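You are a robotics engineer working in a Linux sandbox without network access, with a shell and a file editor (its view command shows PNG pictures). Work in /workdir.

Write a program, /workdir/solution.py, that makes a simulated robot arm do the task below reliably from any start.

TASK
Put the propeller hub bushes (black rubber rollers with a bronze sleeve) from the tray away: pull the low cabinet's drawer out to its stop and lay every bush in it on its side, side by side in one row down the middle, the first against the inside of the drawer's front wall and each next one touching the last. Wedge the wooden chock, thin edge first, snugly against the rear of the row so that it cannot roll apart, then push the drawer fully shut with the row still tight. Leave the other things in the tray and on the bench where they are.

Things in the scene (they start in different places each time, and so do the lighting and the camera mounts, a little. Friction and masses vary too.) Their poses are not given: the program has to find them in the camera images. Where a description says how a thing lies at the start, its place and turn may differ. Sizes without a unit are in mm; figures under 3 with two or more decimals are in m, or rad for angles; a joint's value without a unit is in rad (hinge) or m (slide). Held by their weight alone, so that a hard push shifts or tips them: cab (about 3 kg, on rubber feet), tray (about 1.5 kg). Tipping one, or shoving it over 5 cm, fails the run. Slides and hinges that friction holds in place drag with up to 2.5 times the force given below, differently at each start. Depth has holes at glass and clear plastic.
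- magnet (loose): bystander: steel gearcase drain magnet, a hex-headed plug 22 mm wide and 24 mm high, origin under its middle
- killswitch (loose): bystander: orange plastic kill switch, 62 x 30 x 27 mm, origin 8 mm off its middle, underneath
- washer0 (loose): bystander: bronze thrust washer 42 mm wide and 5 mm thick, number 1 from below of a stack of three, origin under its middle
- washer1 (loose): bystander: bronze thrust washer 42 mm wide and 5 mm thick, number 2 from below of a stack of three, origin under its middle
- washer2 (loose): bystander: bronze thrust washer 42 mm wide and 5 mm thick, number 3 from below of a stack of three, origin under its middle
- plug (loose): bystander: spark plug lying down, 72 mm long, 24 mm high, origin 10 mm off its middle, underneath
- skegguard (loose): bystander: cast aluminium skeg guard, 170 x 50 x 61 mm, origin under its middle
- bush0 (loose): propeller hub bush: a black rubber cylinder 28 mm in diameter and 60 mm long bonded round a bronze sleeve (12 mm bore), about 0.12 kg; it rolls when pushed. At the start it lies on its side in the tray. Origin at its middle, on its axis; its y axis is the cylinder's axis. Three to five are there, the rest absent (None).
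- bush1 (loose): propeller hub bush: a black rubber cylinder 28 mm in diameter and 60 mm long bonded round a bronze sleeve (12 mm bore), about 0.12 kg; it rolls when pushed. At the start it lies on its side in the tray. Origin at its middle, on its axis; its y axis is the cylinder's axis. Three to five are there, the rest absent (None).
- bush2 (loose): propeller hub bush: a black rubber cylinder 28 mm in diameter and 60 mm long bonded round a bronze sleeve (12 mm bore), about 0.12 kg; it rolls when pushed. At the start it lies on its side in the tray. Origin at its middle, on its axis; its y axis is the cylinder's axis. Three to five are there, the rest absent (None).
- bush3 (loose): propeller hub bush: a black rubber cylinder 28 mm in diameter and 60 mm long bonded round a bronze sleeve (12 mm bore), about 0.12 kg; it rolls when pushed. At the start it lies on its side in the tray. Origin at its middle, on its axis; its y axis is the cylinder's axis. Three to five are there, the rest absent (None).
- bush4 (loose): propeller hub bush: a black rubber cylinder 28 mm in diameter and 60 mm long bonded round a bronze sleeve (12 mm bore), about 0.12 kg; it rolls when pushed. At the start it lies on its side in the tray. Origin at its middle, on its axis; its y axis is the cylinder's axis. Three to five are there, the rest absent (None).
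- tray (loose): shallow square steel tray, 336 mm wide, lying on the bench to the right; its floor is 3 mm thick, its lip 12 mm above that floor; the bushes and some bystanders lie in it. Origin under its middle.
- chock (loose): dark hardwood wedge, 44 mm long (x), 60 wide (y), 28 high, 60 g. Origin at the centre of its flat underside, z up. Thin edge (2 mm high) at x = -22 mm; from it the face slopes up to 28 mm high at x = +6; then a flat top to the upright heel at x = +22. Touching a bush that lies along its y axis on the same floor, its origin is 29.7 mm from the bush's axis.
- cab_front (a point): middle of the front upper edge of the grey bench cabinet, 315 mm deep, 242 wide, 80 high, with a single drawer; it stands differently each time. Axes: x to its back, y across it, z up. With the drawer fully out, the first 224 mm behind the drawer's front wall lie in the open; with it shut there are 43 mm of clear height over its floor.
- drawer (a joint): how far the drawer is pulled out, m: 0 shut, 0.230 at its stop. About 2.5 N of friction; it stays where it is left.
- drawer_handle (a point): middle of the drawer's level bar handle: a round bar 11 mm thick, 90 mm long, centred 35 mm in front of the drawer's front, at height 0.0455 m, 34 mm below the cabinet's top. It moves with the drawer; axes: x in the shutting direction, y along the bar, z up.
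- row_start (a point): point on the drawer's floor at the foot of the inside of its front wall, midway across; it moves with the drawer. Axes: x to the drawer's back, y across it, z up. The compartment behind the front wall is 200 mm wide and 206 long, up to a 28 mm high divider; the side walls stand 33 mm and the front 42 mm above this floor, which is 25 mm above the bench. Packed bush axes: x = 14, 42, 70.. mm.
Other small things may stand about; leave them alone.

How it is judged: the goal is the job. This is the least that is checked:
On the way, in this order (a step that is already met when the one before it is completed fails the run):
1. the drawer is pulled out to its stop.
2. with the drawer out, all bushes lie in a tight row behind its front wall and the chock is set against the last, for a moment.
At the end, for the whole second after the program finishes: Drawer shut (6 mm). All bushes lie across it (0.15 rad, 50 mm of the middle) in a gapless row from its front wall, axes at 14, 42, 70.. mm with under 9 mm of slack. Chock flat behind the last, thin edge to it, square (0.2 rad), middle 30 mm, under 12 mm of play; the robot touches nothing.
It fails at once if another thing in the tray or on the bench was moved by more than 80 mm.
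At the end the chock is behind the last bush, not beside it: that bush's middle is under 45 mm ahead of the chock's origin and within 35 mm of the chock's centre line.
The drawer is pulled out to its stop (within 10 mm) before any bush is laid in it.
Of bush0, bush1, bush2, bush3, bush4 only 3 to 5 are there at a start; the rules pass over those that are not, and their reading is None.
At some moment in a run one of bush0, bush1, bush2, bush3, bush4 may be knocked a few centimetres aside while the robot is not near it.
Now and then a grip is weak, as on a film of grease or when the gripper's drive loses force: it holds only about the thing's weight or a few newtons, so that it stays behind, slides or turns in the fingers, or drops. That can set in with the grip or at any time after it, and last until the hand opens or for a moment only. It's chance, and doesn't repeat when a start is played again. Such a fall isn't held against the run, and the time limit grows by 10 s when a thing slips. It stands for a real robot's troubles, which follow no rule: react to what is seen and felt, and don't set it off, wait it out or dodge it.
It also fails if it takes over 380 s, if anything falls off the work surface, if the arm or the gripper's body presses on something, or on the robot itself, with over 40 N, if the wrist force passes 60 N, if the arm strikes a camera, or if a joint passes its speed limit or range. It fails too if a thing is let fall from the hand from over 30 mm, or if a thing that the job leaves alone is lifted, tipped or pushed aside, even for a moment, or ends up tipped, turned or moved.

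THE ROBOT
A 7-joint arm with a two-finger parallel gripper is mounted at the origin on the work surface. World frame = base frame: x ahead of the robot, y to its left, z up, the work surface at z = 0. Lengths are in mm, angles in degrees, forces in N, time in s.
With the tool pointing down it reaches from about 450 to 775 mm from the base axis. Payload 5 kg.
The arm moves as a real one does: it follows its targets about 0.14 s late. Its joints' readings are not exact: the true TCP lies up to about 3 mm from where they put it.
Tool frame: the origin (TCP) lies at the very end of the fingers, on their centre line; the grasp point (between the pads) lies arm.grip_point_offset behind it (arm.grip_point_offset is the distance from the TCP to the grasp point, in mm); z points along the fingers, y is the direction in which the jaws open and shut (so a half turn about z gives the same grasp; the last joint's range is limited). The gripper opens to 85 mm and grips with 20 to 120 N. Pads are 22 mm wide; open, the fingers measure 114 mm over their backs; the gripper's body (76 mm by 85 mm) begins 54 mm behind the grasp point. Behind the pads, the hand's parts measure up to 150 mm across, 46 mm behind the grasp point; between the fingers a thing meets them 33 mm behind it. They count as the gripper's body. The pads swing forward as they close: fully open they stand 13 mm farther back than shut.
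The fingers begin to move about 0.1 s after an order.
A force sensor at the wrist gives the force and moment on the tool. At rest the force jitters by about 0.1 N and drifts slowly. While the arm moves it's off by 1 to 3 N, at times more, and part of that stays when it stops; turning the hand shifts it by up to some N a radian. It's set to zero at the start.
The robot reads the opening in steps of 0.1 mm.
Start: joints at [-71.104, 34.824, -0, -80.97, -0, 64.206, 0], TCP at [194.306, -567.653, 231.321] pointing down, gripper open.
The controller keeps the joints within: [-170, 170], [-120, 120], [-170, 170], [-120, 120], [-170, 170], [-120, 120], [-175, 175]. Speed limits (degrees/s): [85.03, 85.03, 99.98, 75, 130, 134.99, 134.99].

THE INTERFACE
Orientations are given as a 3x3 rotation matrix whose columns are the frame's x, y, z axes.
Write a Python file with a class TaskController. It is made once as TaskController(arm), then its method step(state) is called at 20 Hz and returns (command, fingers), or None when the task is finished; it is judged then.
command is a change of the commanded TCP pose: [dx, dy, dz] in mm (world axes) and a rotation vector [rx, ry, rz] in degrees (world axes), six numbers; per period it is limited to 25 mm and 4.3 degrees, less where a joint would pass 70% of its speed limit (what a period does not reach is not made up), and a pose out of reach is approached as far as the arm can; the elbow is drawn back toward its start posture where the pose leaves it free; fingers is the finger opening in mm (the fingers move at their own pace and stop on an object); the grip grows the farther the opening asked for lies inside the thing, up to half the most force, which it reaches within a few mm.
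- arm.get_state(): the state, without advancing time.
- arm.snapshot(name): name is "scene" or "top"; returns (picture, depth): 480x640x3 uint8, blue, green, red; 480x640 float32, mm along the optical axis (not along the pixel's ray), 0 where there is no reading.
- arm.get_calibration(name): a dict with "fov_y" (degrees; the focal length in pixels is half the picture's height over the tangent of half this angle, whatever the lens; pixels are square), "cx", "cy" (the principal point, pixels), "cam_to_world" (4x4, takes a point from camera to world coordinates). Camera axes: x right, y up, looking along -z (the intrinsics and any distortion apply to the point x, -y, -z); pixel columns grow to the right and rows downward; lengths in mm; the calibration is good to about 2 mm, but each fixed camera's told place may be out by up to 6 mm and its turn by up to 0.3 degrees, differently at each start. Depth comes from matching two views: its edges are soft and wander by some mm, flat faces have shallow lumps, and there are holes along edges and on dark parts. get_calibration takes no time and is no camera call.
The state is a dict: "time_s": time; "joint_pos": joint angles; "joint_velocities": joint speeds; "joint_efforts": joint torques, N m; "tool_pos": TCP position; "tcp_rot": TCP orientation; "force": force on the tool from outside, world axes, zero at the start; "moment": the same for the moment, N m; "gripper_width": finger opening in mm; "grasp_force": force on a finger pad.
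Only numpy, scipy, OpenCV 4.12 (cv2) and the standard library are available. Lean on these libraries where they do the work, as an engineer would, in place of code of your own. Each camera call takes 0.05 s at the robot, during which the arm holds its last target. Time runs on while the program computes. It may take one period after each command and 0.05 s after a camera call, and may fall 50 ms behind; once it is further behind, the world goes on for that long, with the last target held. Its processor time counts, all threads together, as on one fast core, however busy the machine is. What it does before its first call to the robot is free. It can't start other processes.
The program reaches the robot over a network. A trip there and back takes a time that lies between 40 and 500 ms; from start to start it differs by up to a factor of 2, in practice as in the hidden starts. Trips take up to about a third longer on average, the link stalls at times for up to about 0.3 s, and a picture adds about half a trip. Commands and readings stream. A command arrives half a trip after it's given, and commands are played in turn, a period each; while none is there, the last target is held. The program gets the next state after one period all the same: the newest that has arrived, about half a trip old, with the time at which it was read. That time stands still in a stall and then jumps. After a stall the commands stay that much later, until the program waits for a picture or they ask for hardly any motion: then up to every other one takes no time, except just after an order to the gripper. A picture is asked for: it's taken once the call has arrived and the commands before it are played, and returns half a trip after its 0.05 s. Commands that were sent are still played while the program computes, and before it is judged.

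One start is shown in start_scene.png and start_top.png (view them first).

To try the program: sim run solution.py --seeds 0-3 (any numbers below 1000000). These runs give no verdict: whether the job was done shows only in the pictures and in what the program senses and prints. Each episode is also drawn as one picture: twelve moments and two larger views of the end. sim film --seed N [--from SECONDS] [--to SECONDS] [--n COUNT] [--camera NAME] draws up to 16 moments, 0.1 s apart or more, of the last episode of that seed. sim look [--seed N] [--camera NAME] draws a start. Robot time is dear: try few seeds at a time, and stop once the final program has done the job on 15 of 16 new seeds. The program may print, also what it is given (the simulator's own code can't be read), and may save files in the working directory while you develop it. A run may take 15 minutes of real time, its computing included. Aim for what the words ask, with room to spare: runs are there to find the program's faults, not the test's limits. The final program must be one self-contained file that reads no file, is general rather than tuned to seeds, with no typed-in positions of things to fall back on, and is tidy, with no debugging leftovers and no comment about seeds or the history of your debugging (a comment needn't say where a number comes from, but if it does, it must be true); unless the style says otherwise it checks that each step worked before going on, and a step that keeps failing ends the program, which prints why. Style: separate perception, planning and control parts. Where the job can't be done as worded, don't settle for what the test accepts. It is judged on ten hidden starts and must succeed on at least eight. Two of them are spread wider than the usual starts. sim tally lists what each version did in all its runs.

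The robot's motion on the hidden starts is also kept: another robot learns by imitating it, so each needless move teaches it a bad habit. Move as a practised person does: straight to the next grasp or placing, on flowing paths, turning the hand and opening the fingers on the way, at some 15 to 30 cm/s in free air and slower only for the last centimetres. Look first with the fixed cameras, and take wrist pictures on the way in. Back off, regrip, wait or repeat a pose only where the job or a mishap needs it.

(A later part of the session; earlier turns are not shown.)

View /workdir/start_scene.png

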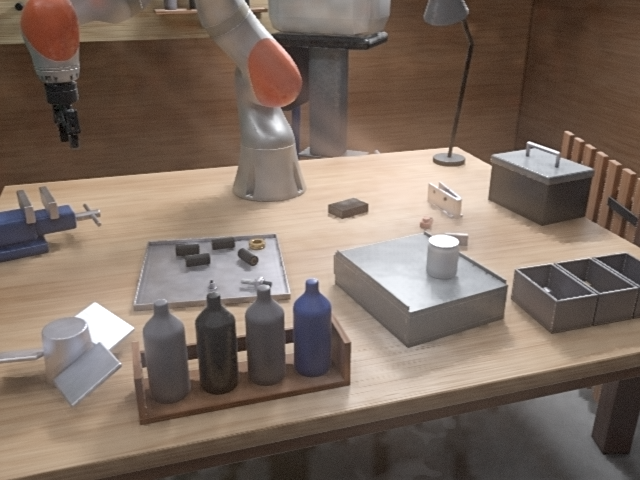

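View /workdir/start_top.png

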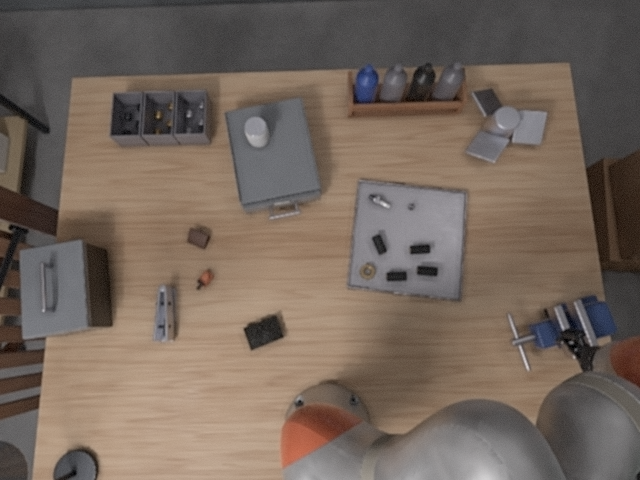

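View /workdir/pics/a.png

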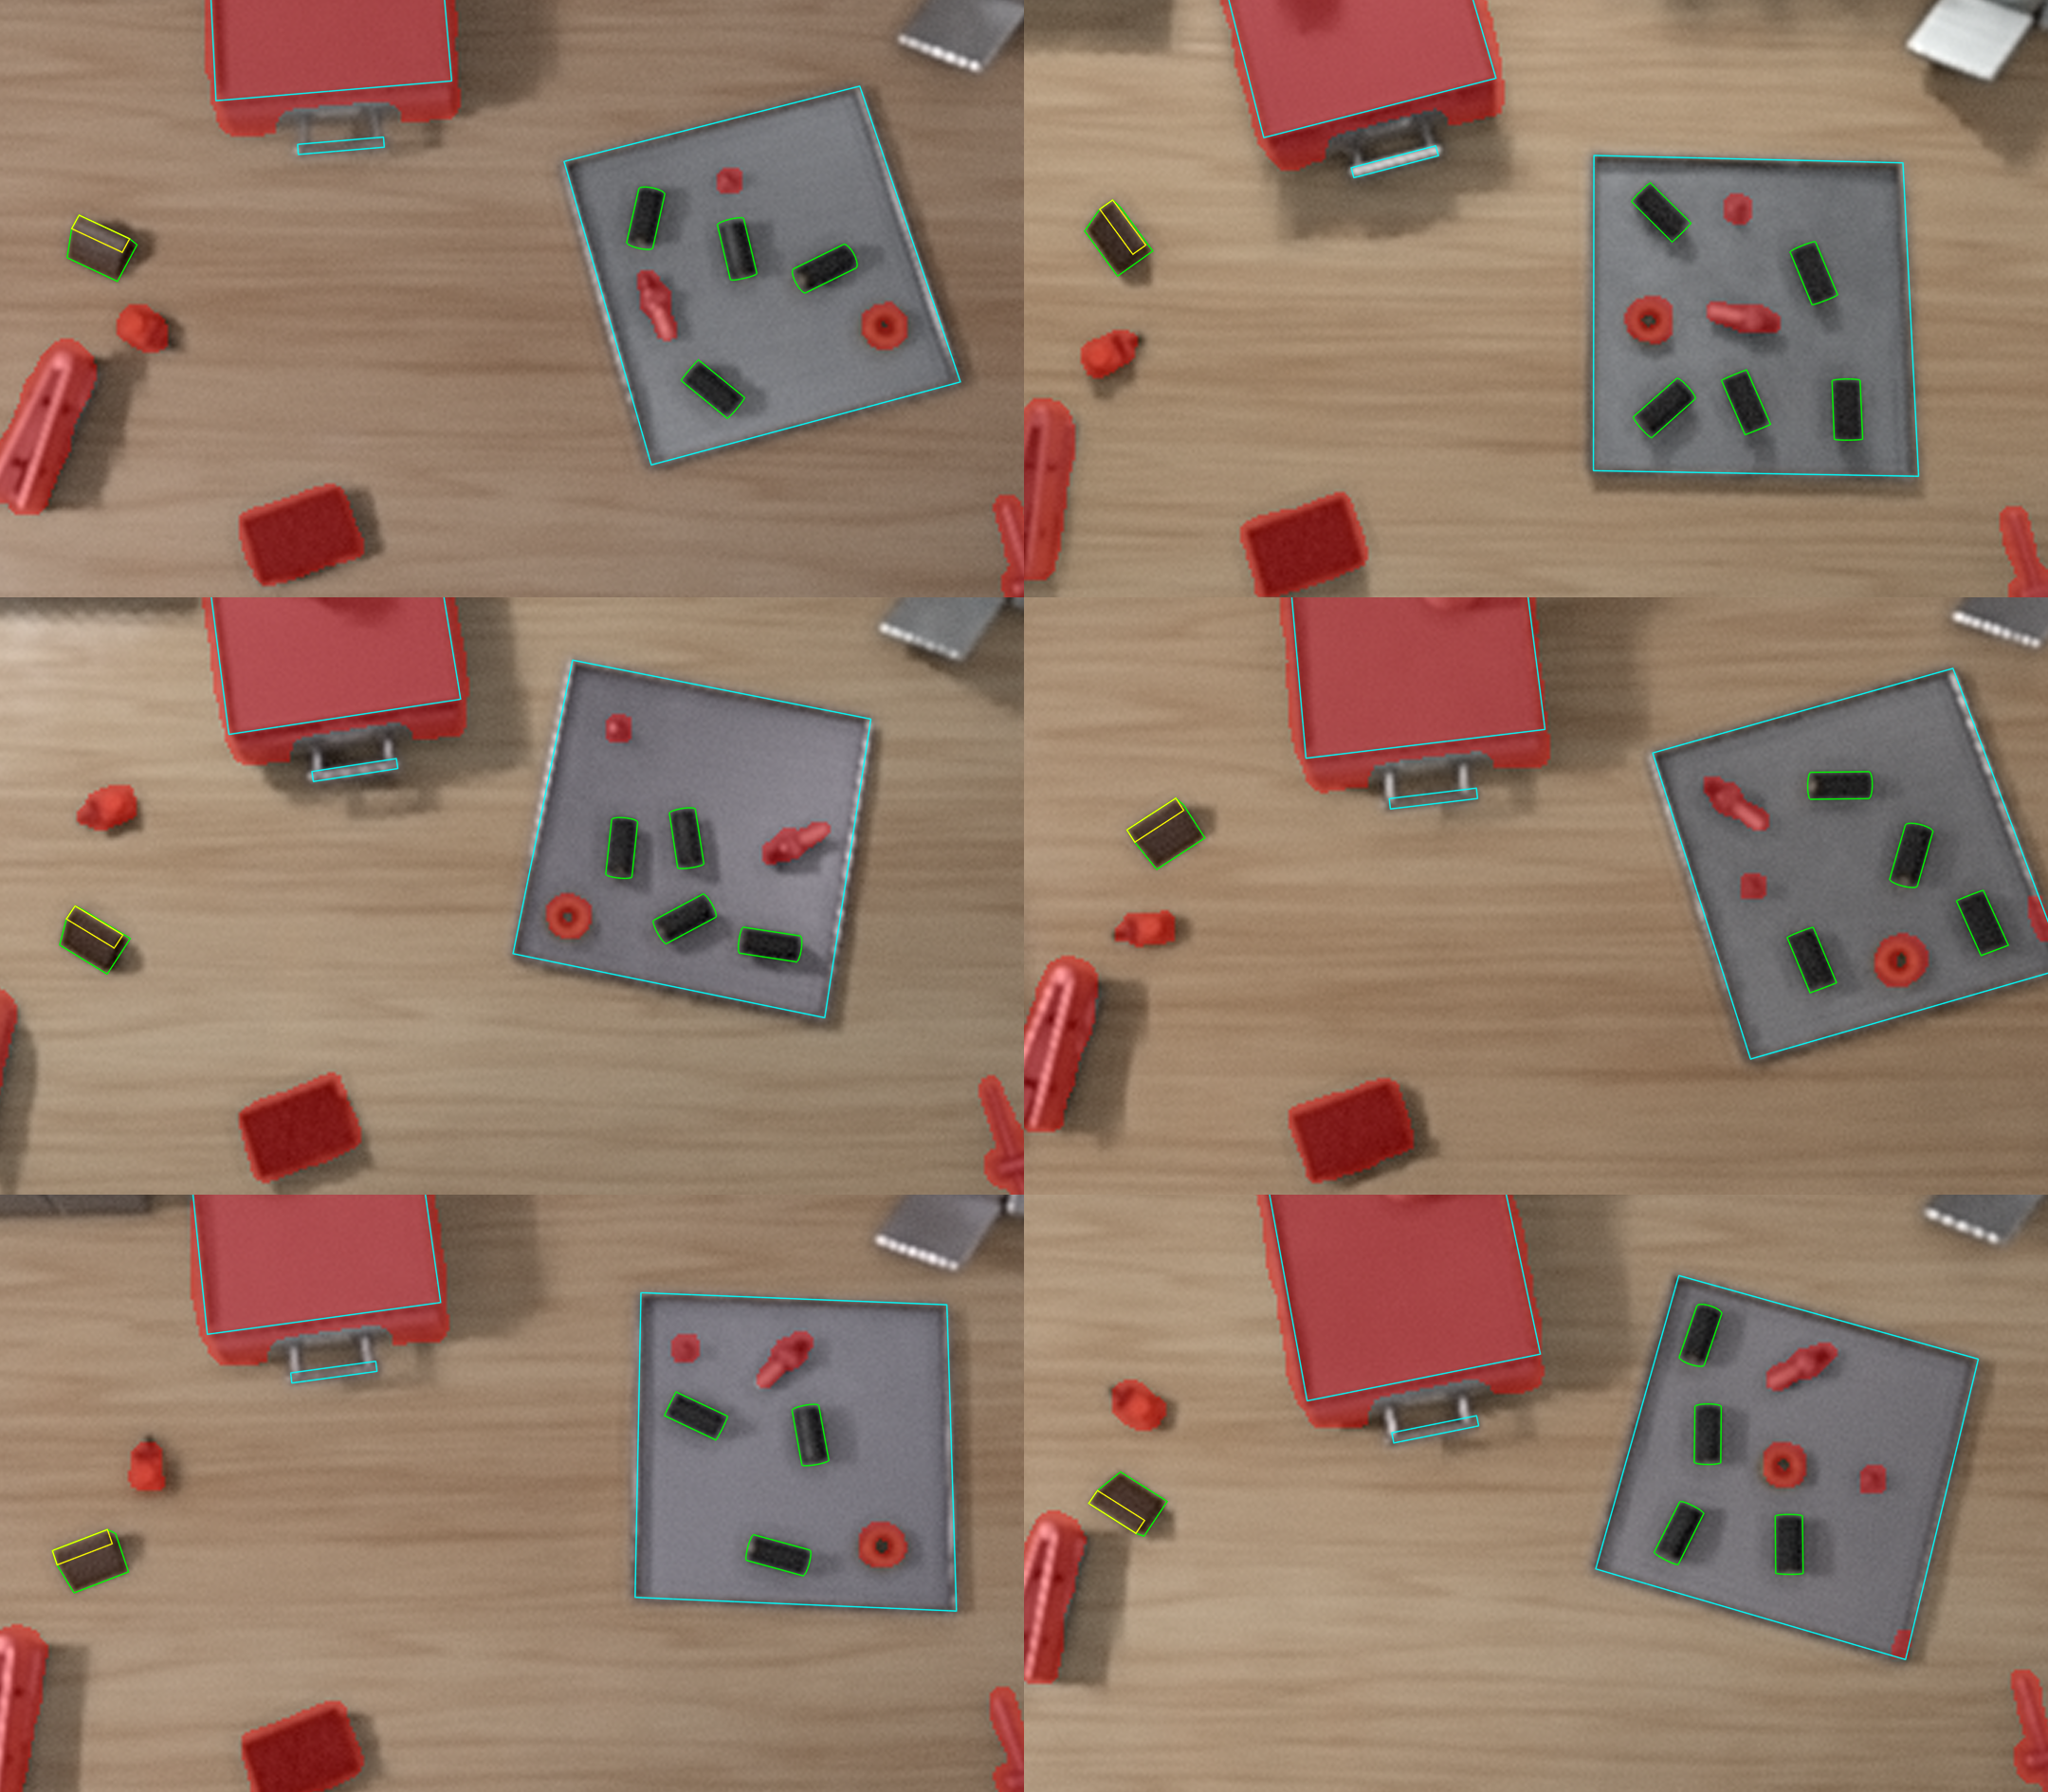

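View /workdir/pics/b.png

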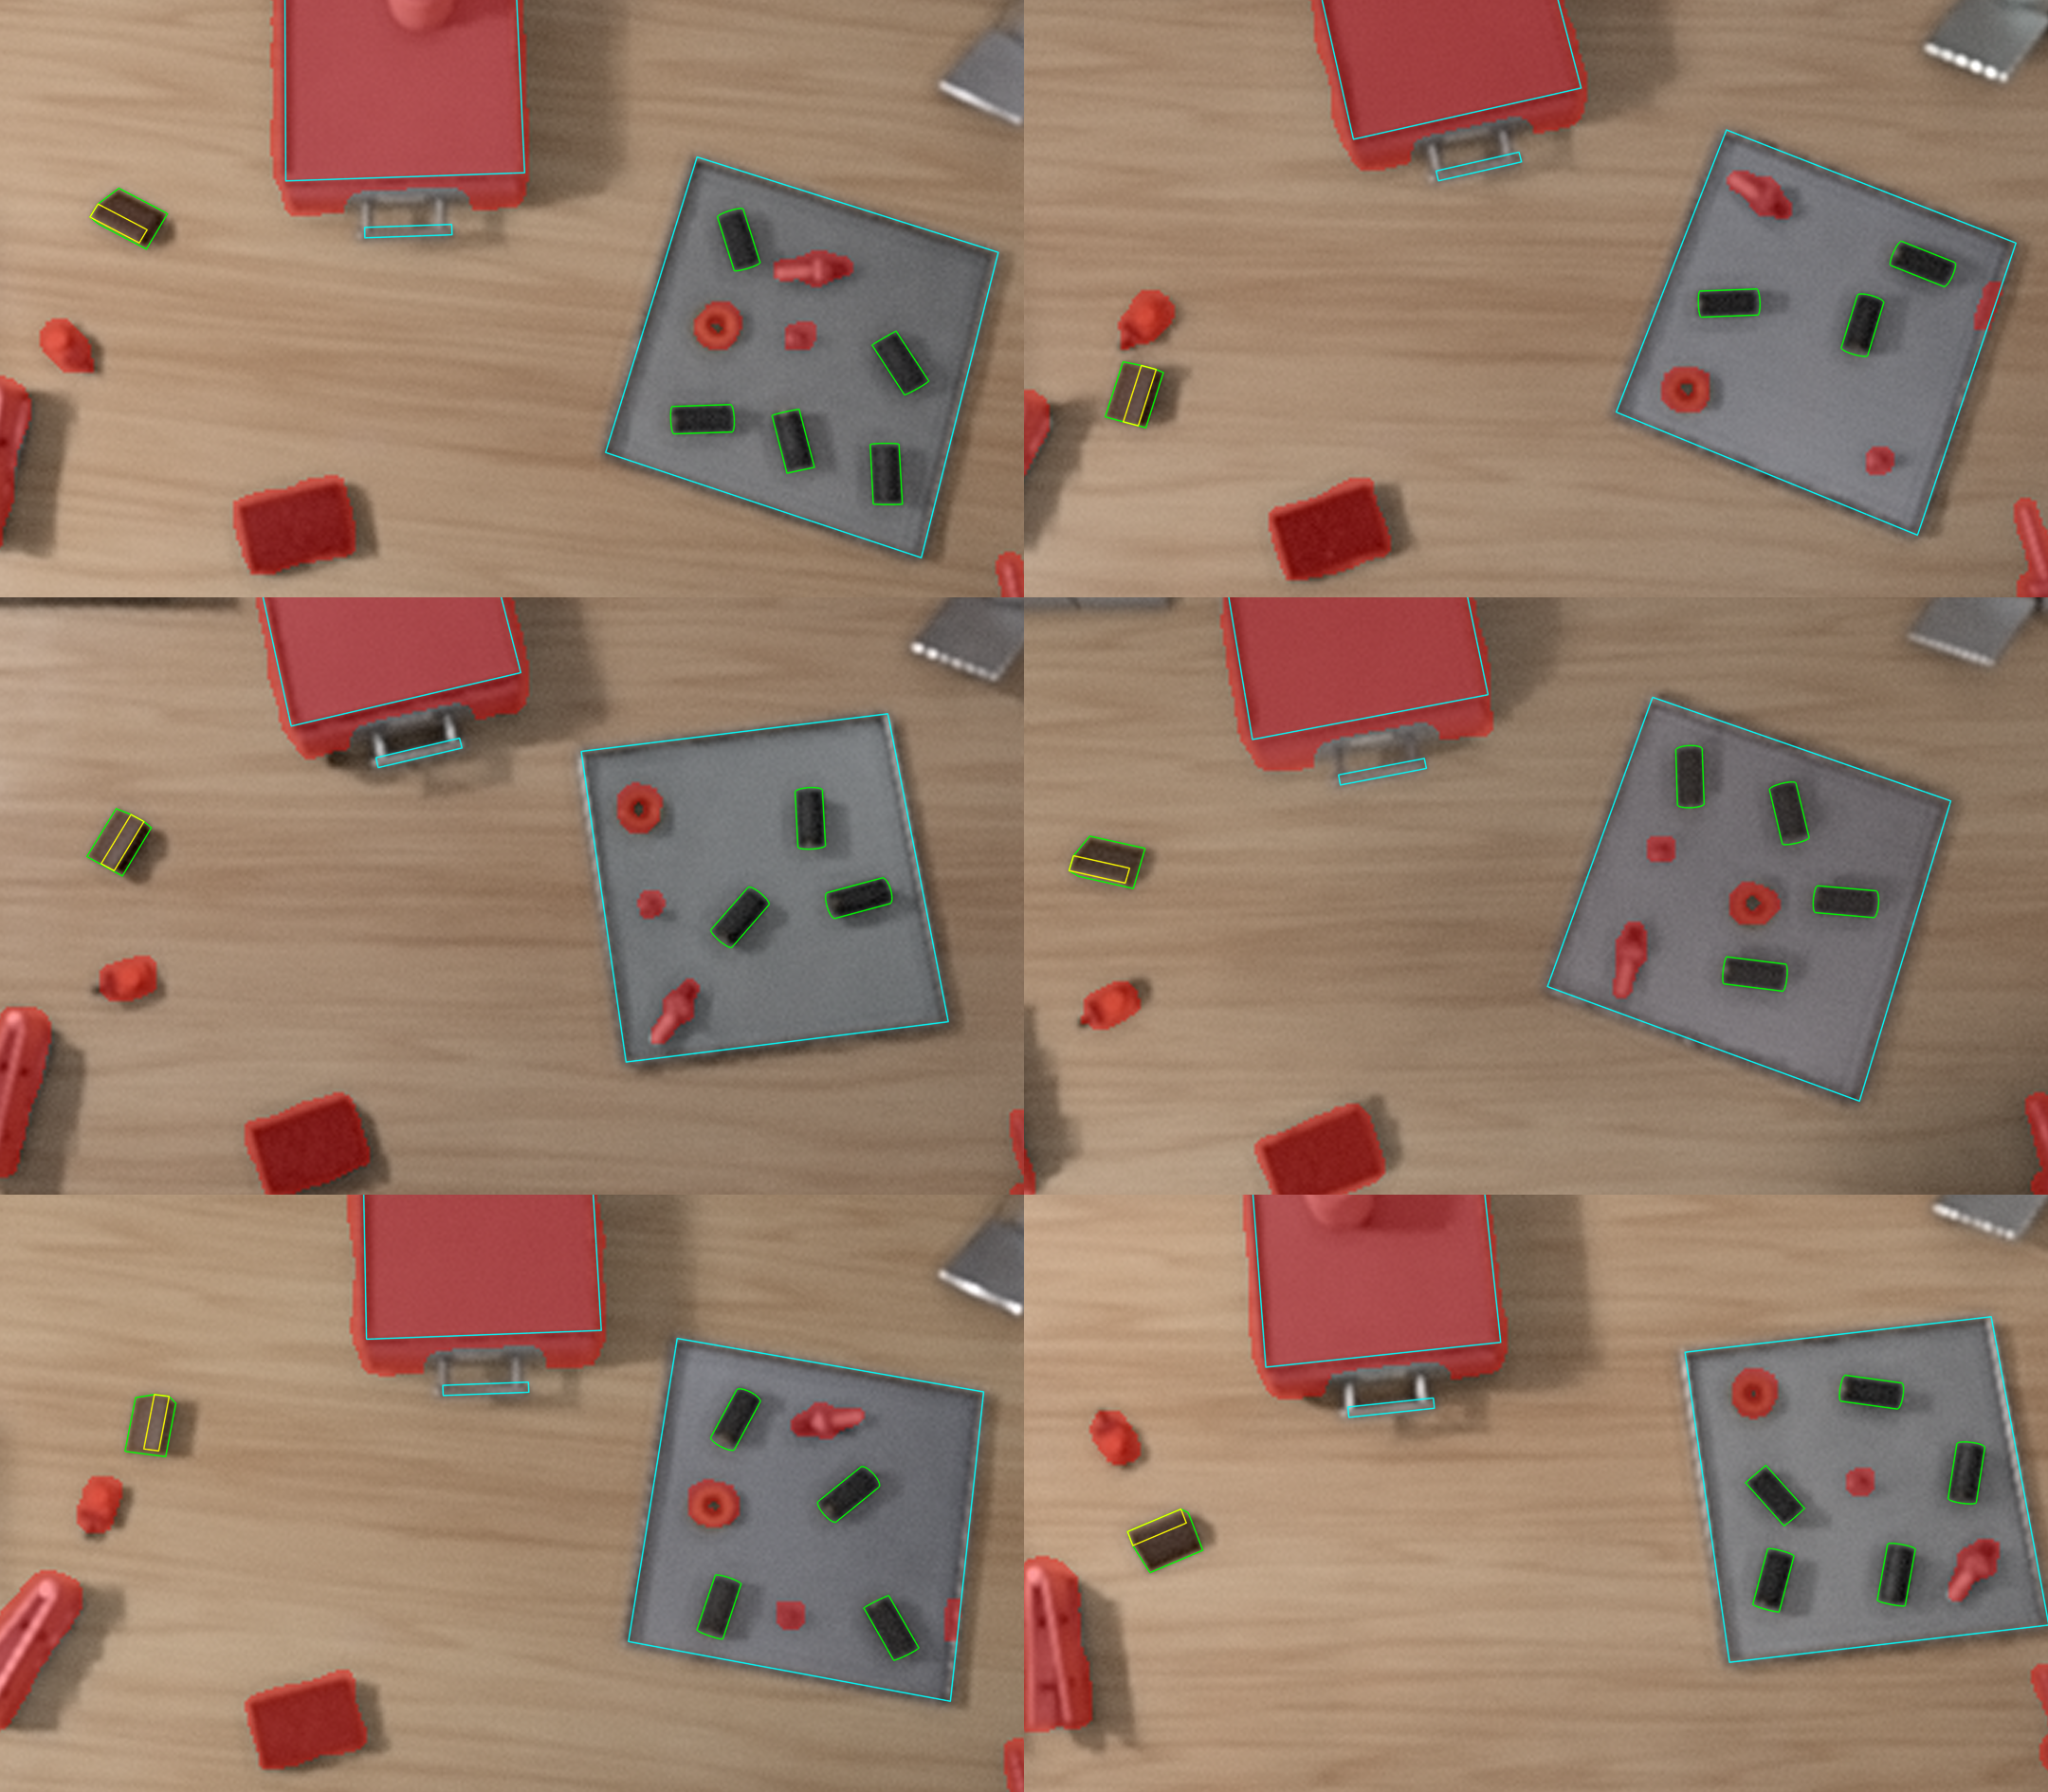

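```bash
cd /workdir/dev; cat > tail.py <<'E'


import pickle, time as _t
_LOG=[];_SH=[];_EV=[]
class _Arm:
    def __init__(s,a): s.a=a
    def get_state(s): return s.a.get_state()
    def get_calibration(s,n): return s.a.get_calibration(n)
    def snapshot(s,n):
        r=s.a.snapshot(n);_SH.append((len(_LOG),n,r));return r
_touch=Hand.touch
def _t2(s,d,dist,*a,**k):
    p0=s.pose.copy();t0=s.state['time_s'];n=len(_LOG)
    r=yield from _touch(s,d,dist,*a,**k)
    print(' %.1f touch %s d=%.1f hit=%s after %.1f (%.1fs) w=%.1f g=%.1f'%(t0,d.round(1),dist,r,(s.pose-p0)[:3]@d,s.state['time_s']-t0,s.state['gripper_width'],s.state['grasp_force']))
    _EV.append((n,len(_LOG),d));return r
Hand.touch=_t2
_al=Scene.align
def _a2(s):
    r=_al(s)
    if r: print(' align %.2f deg'%np.degrees(r))
    return r
Scene.align=_a2
_up=Scene._update
_SC=[]
def _u2(s):
    old=s.loose;_up(s);_SC[:]=[s]
    mv=[round(min(b.distance(o) for o in old),1) for b in s.loose if old]
    if any(m>3 for m in mv) or len(old)!=len(s.loose): print(' look%d laid'%(len(_SH)-1),s.laid,'loose',len(old),'->',len(s.loose),[float(m) for m in mv])
Scene._update=_u2
_TC=TaskController
class TaskController(_TC):
    def __init__(s,arm):
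        s.raw=arm;super().__init__(_Arm(arm));s.post=None
    def step(s,st):
        try: r=super().step(st)
        except Exception:
            import traceback;print(traceback.format_exc());r=None
        _LOG.append((s.hand.pose.copy(),s.hand.fingers,st))
        if r is None:
            name='/workdir/data/r_%d.pkl'%(_t.time_ns()//1000000%10**9)
            sc=_SC[0] if _SC else None
            s.arm.snapshot('top')
            info=dict(row=(sc.row.x,sc.row.y,sc.row.z,sc.row.yaw),cab=(sc.cabinet.x,sc.cabinet.y,0,sc.cabinet.yaw),cam=(sc.camera.rot,sc.camera.pos),n=sc.count) if sc and sc.row else {}
            pickle.dump(dict(log=_LOG,shots=_SH,ev=_EV,cal=s.raw.get_calibration('top'),**info),open(name,'wb'))
            if info:
                pk=[float(round(max(-(_LOG[i][2]['force']@d) for i in range(a,min(b+10,len(_LOG)))),0)) for a,b,d in _EV]
                print(name,'n',sc.count,'cab %.0f %.0f'%info['cab'][:2],'row dx %.1f'%(sc.cabinet.to_local(sc.row.origin)[0]+BAR_TO_CABINET+TRAVEL-BAR_TO_ROW),'peaks',pk)
        return r
E
cat > go.sh <<'E'
cd /workdir; cat solution.py dev/tail.py $2 > dev/run.py; sim run dev/run.py --seeds $1
E
bash go.sh 0-1
```

```text
seed 0: stopped at 113.69 s: the program stopped with an error, or used up its computing time (113.69 s, 1.51 s of it while the program computed)
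  peaks (forces smoothed over 0.04 s; joint_speed as a share of its limit): {'wrist_N': 22.47, 'joint_speed': 0.57}
  printed:
    Traceback (most recent call last):
      File "/workdir/dev/run.py", line 1192, in step
        pickle.dump(dict(log=_LOG,shots=_SH,ev=_EV,cal=s.raw.get_calibration('top'),**info),open(name,'wb'))
        ~~~~~~~~~~~^^^^^^^^^^^^^^^^^^^^^^^^^^^^^^^^^^^^^^^^^^^^^^^^^^^^^^^^^^^^^^^^^^^^^^^^^^^^^^^^^^^^^^^^^
    OSError: [Errno 27] File too large
     7.1 touch [-1.  -0.1 -0. ] d=12.0 hit=True after 3.6 (1.3s) w=13.5 g=4.1
     13.2 touch [-1.  -0.1 -0. ] d=14.0 hit=False after 14.2 (3.2s) w=59.4 g=30.8
    16.4 s: a bush did not meet the row
     look5 laid 0 loose 0 -> 4 []
     look6 laid 0 loose 4 -> 4 [0.5, 0.5, 3.5, 1.0]
     look7 laid 0 loose 4 -> 4 [0.4, 0.7, 4.0, 0.6]
     24.2 touch [-1.  -0.1 -0. ] d=14.0 hit=True after 11.6 (3.0s) w=59.3 g=25.4
     31.7 touch [-1.  -0.1 -0. ] d=14.0 hit=False after 14.2 (3.2s) w=59.4 g=31.2
    34.9 s: a bush did not meet the row
     look12 laid 0 loose 0 -> 4 []
     42.3 touch [-1.  -0.1 -0. ] d=14.0 hit=False after 14.2 (3.3s) w=59.4 g=31.2
    45.6 s: a bush did not meet the row
     look15 laid 0 loose 0 -> 4 []
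     look16 laid 0 loose 4 -> 4 [2.0, 3.6, 0.3, 0.8]
     look17 laid 0 loose 4 -> 4 [0.5, 3.1, 0.3, 0.6]
     look18 laid 0 loose 4 -> 4 [0.1, 3.5, 0.2, 0.6]
     54.1 touch [-1.  -0.1 -0. ] d=14.0 hit=False after 14.2 (3.2s) w=59.4 g=31.1
    57.4 s: a bush did not meet the row
     look21 laid 0 loose 0 -> 4 []
     65.2 touch [-1.  -0.1 -0. ] d=14.0 hit=False after 14.2 (3.6s) w=59.4 g=31.1
    68.8 s: a bush did not meet the row
     look24 laid 0 loose 0 -> 4 []
     look25 laid 0 loose 4 -> 4 [0.4, 3.8, 0.3, 0.5]
     look26 laid 0 loose 4 -> 4 [0.8, 3.2, 0.6, 0.7]
     76.6 touch [-1.  -0.1 -0. ] d=14.0 hit=False after 14.2 (3.8s) w=59.4 g=31.0
    80.4 s: a bush did not meet the row
     look29 laid 0 loose 0 -> 4 []
     88.7 touch [-1.  -0.1 -0. ] d=14.0 hit=False after 14.2 (3.2s) w=59.4 g=31.2
    91.8 s: a bush did not meet the row
     look32 laid 0 loose 0 -> 4 []
     99.5 touch [-1.  -0.1 -0. ] d=14.0 hit=False after 14.2 (3.2s) w=59.4 g=31.1
    102.7 s: a bush did not meet the row
     look35 laid 0 loose 0 -> 4 []
     110.1 touch [-1.  -0.1 -0. ] d=14.0 hit=False after 14.2 (3.2s) w=59.4 g=31.0
    113.3 s: a bush did not meet the row
    Stopped: too many mishaps, the last: a bush did not meet the row.
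seed 1: stopped at 103.34 s: the program stopped with an error, or used up its computing time (103.34 s, 1.5 s of it while the program computed)
  peaks (forces smoothed over 0.04 s; joint_speed as a share of its limit): {'wrist_N': 27.65, 'joint_speed': 0.57}
  printed:
    Traceback (most recent call last):
      File "/workdir/dev/run.py", line 1192, in step
        pickle.dump(dict(log=_LOG,shots=_SH,ev=_EV,cal=s.raw.get_calibration('top'),**info),open(name,'wb'))
        ~~~~~~~~~~~^^^^^^^^^^^^^^^^^^^^^^^^^^^^^^^^^^^^^^^^^^^^^^^^^^^^^^^^^^^^^^^^^^^^^^^^^^^^^^^^^^^^^^^^^
    OSError: [Errno 27] File too large
     7.1 touch [-1.  -0.3 -0. ] d=12.0 hit=True after 3.6 (1.4s) w=13.5 g=5.5
     12.9 touch [-1.  -0.3 -0. ] d=14.0 hit=False after 14.2 (3.2s) w=59.4 g=30.7
    16.2 s: a bush did not meet the row
     look5 laid 0 loose 0 -> 5 []
     23.9 touch [-1.  -0.3 -0. ] d=14.0 hit=False after 14.2 (3.2s) w=59.4 g=30.7
    27.2 s: a bush did not meet the row
     look8 laid 0 loose 0 -> 5 []
     34.3 touch [-1.  -0.3 -0. ] d=14.0 hit=False after 14.2 (3.2s) w=59.4 g=30.7
    37.5 s: a bush did not meet the row
     look11 laid 0 loose 0 -> 5 []
     45.3 touch [-1.  -0.3 -0. ] d=14.0 hit=False after 14.2 (3.2s) w=59.4 g=31.0
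    48.6 s: a bush did not meet the row
     look14 laid 0 loose 0 -> 5 []
     55.7 touch [-1.  -0.3 -0. ] d=14.0 hit=False after 14.2 (3.2s) w=59.4 g=30.9
    58.9 s: a bush did not meet the row
     look17 laid 0 loose 0 -> 5 []
     66.3 touch [-1.  -0.3 -0. ] d=14.0 hit=False after 14.2 (3.2s) w=59.4 g=30.7
    69.6 s: a bush did not meet the row
     look20 laid 0 loose 0 -> 5 []
     77.2 touch [-1.  -0.3 -0. ] d=14.0 hit=False after 14.2 (3.2s) w=59.4 g=30.8
    80.5 s: a bush did not meet the row
     look23 laid 0 loose 0 -> 4 []
     87.6 touch [-1.  -0.3 -0. ] d=14.0 hit=False after 14.2 (3.3s) w=59.4 g=30.8
    90.8 s: a bush did not meet the row
     look26 laid 0 loose 0 -> 4 []
     look28 laid 0 loose 3 -> 4 [0.2, 0.8, 0.2, 91.8]
     99.7 touch [-1.  -0.3 -0. ] d=14.0 hit=False after 14.2 (3.2s) w=59.3 g=29.9
    102.9 s: a bush did not meet the row
    Stopped: too many mishaps, the last: a bush did not meet the row.
seed 0 drawn, picture: /workdir/pics/film_15_0.png
seed 1 drawn, picture: /workdir/pics/film_15_1.png
2 run
```

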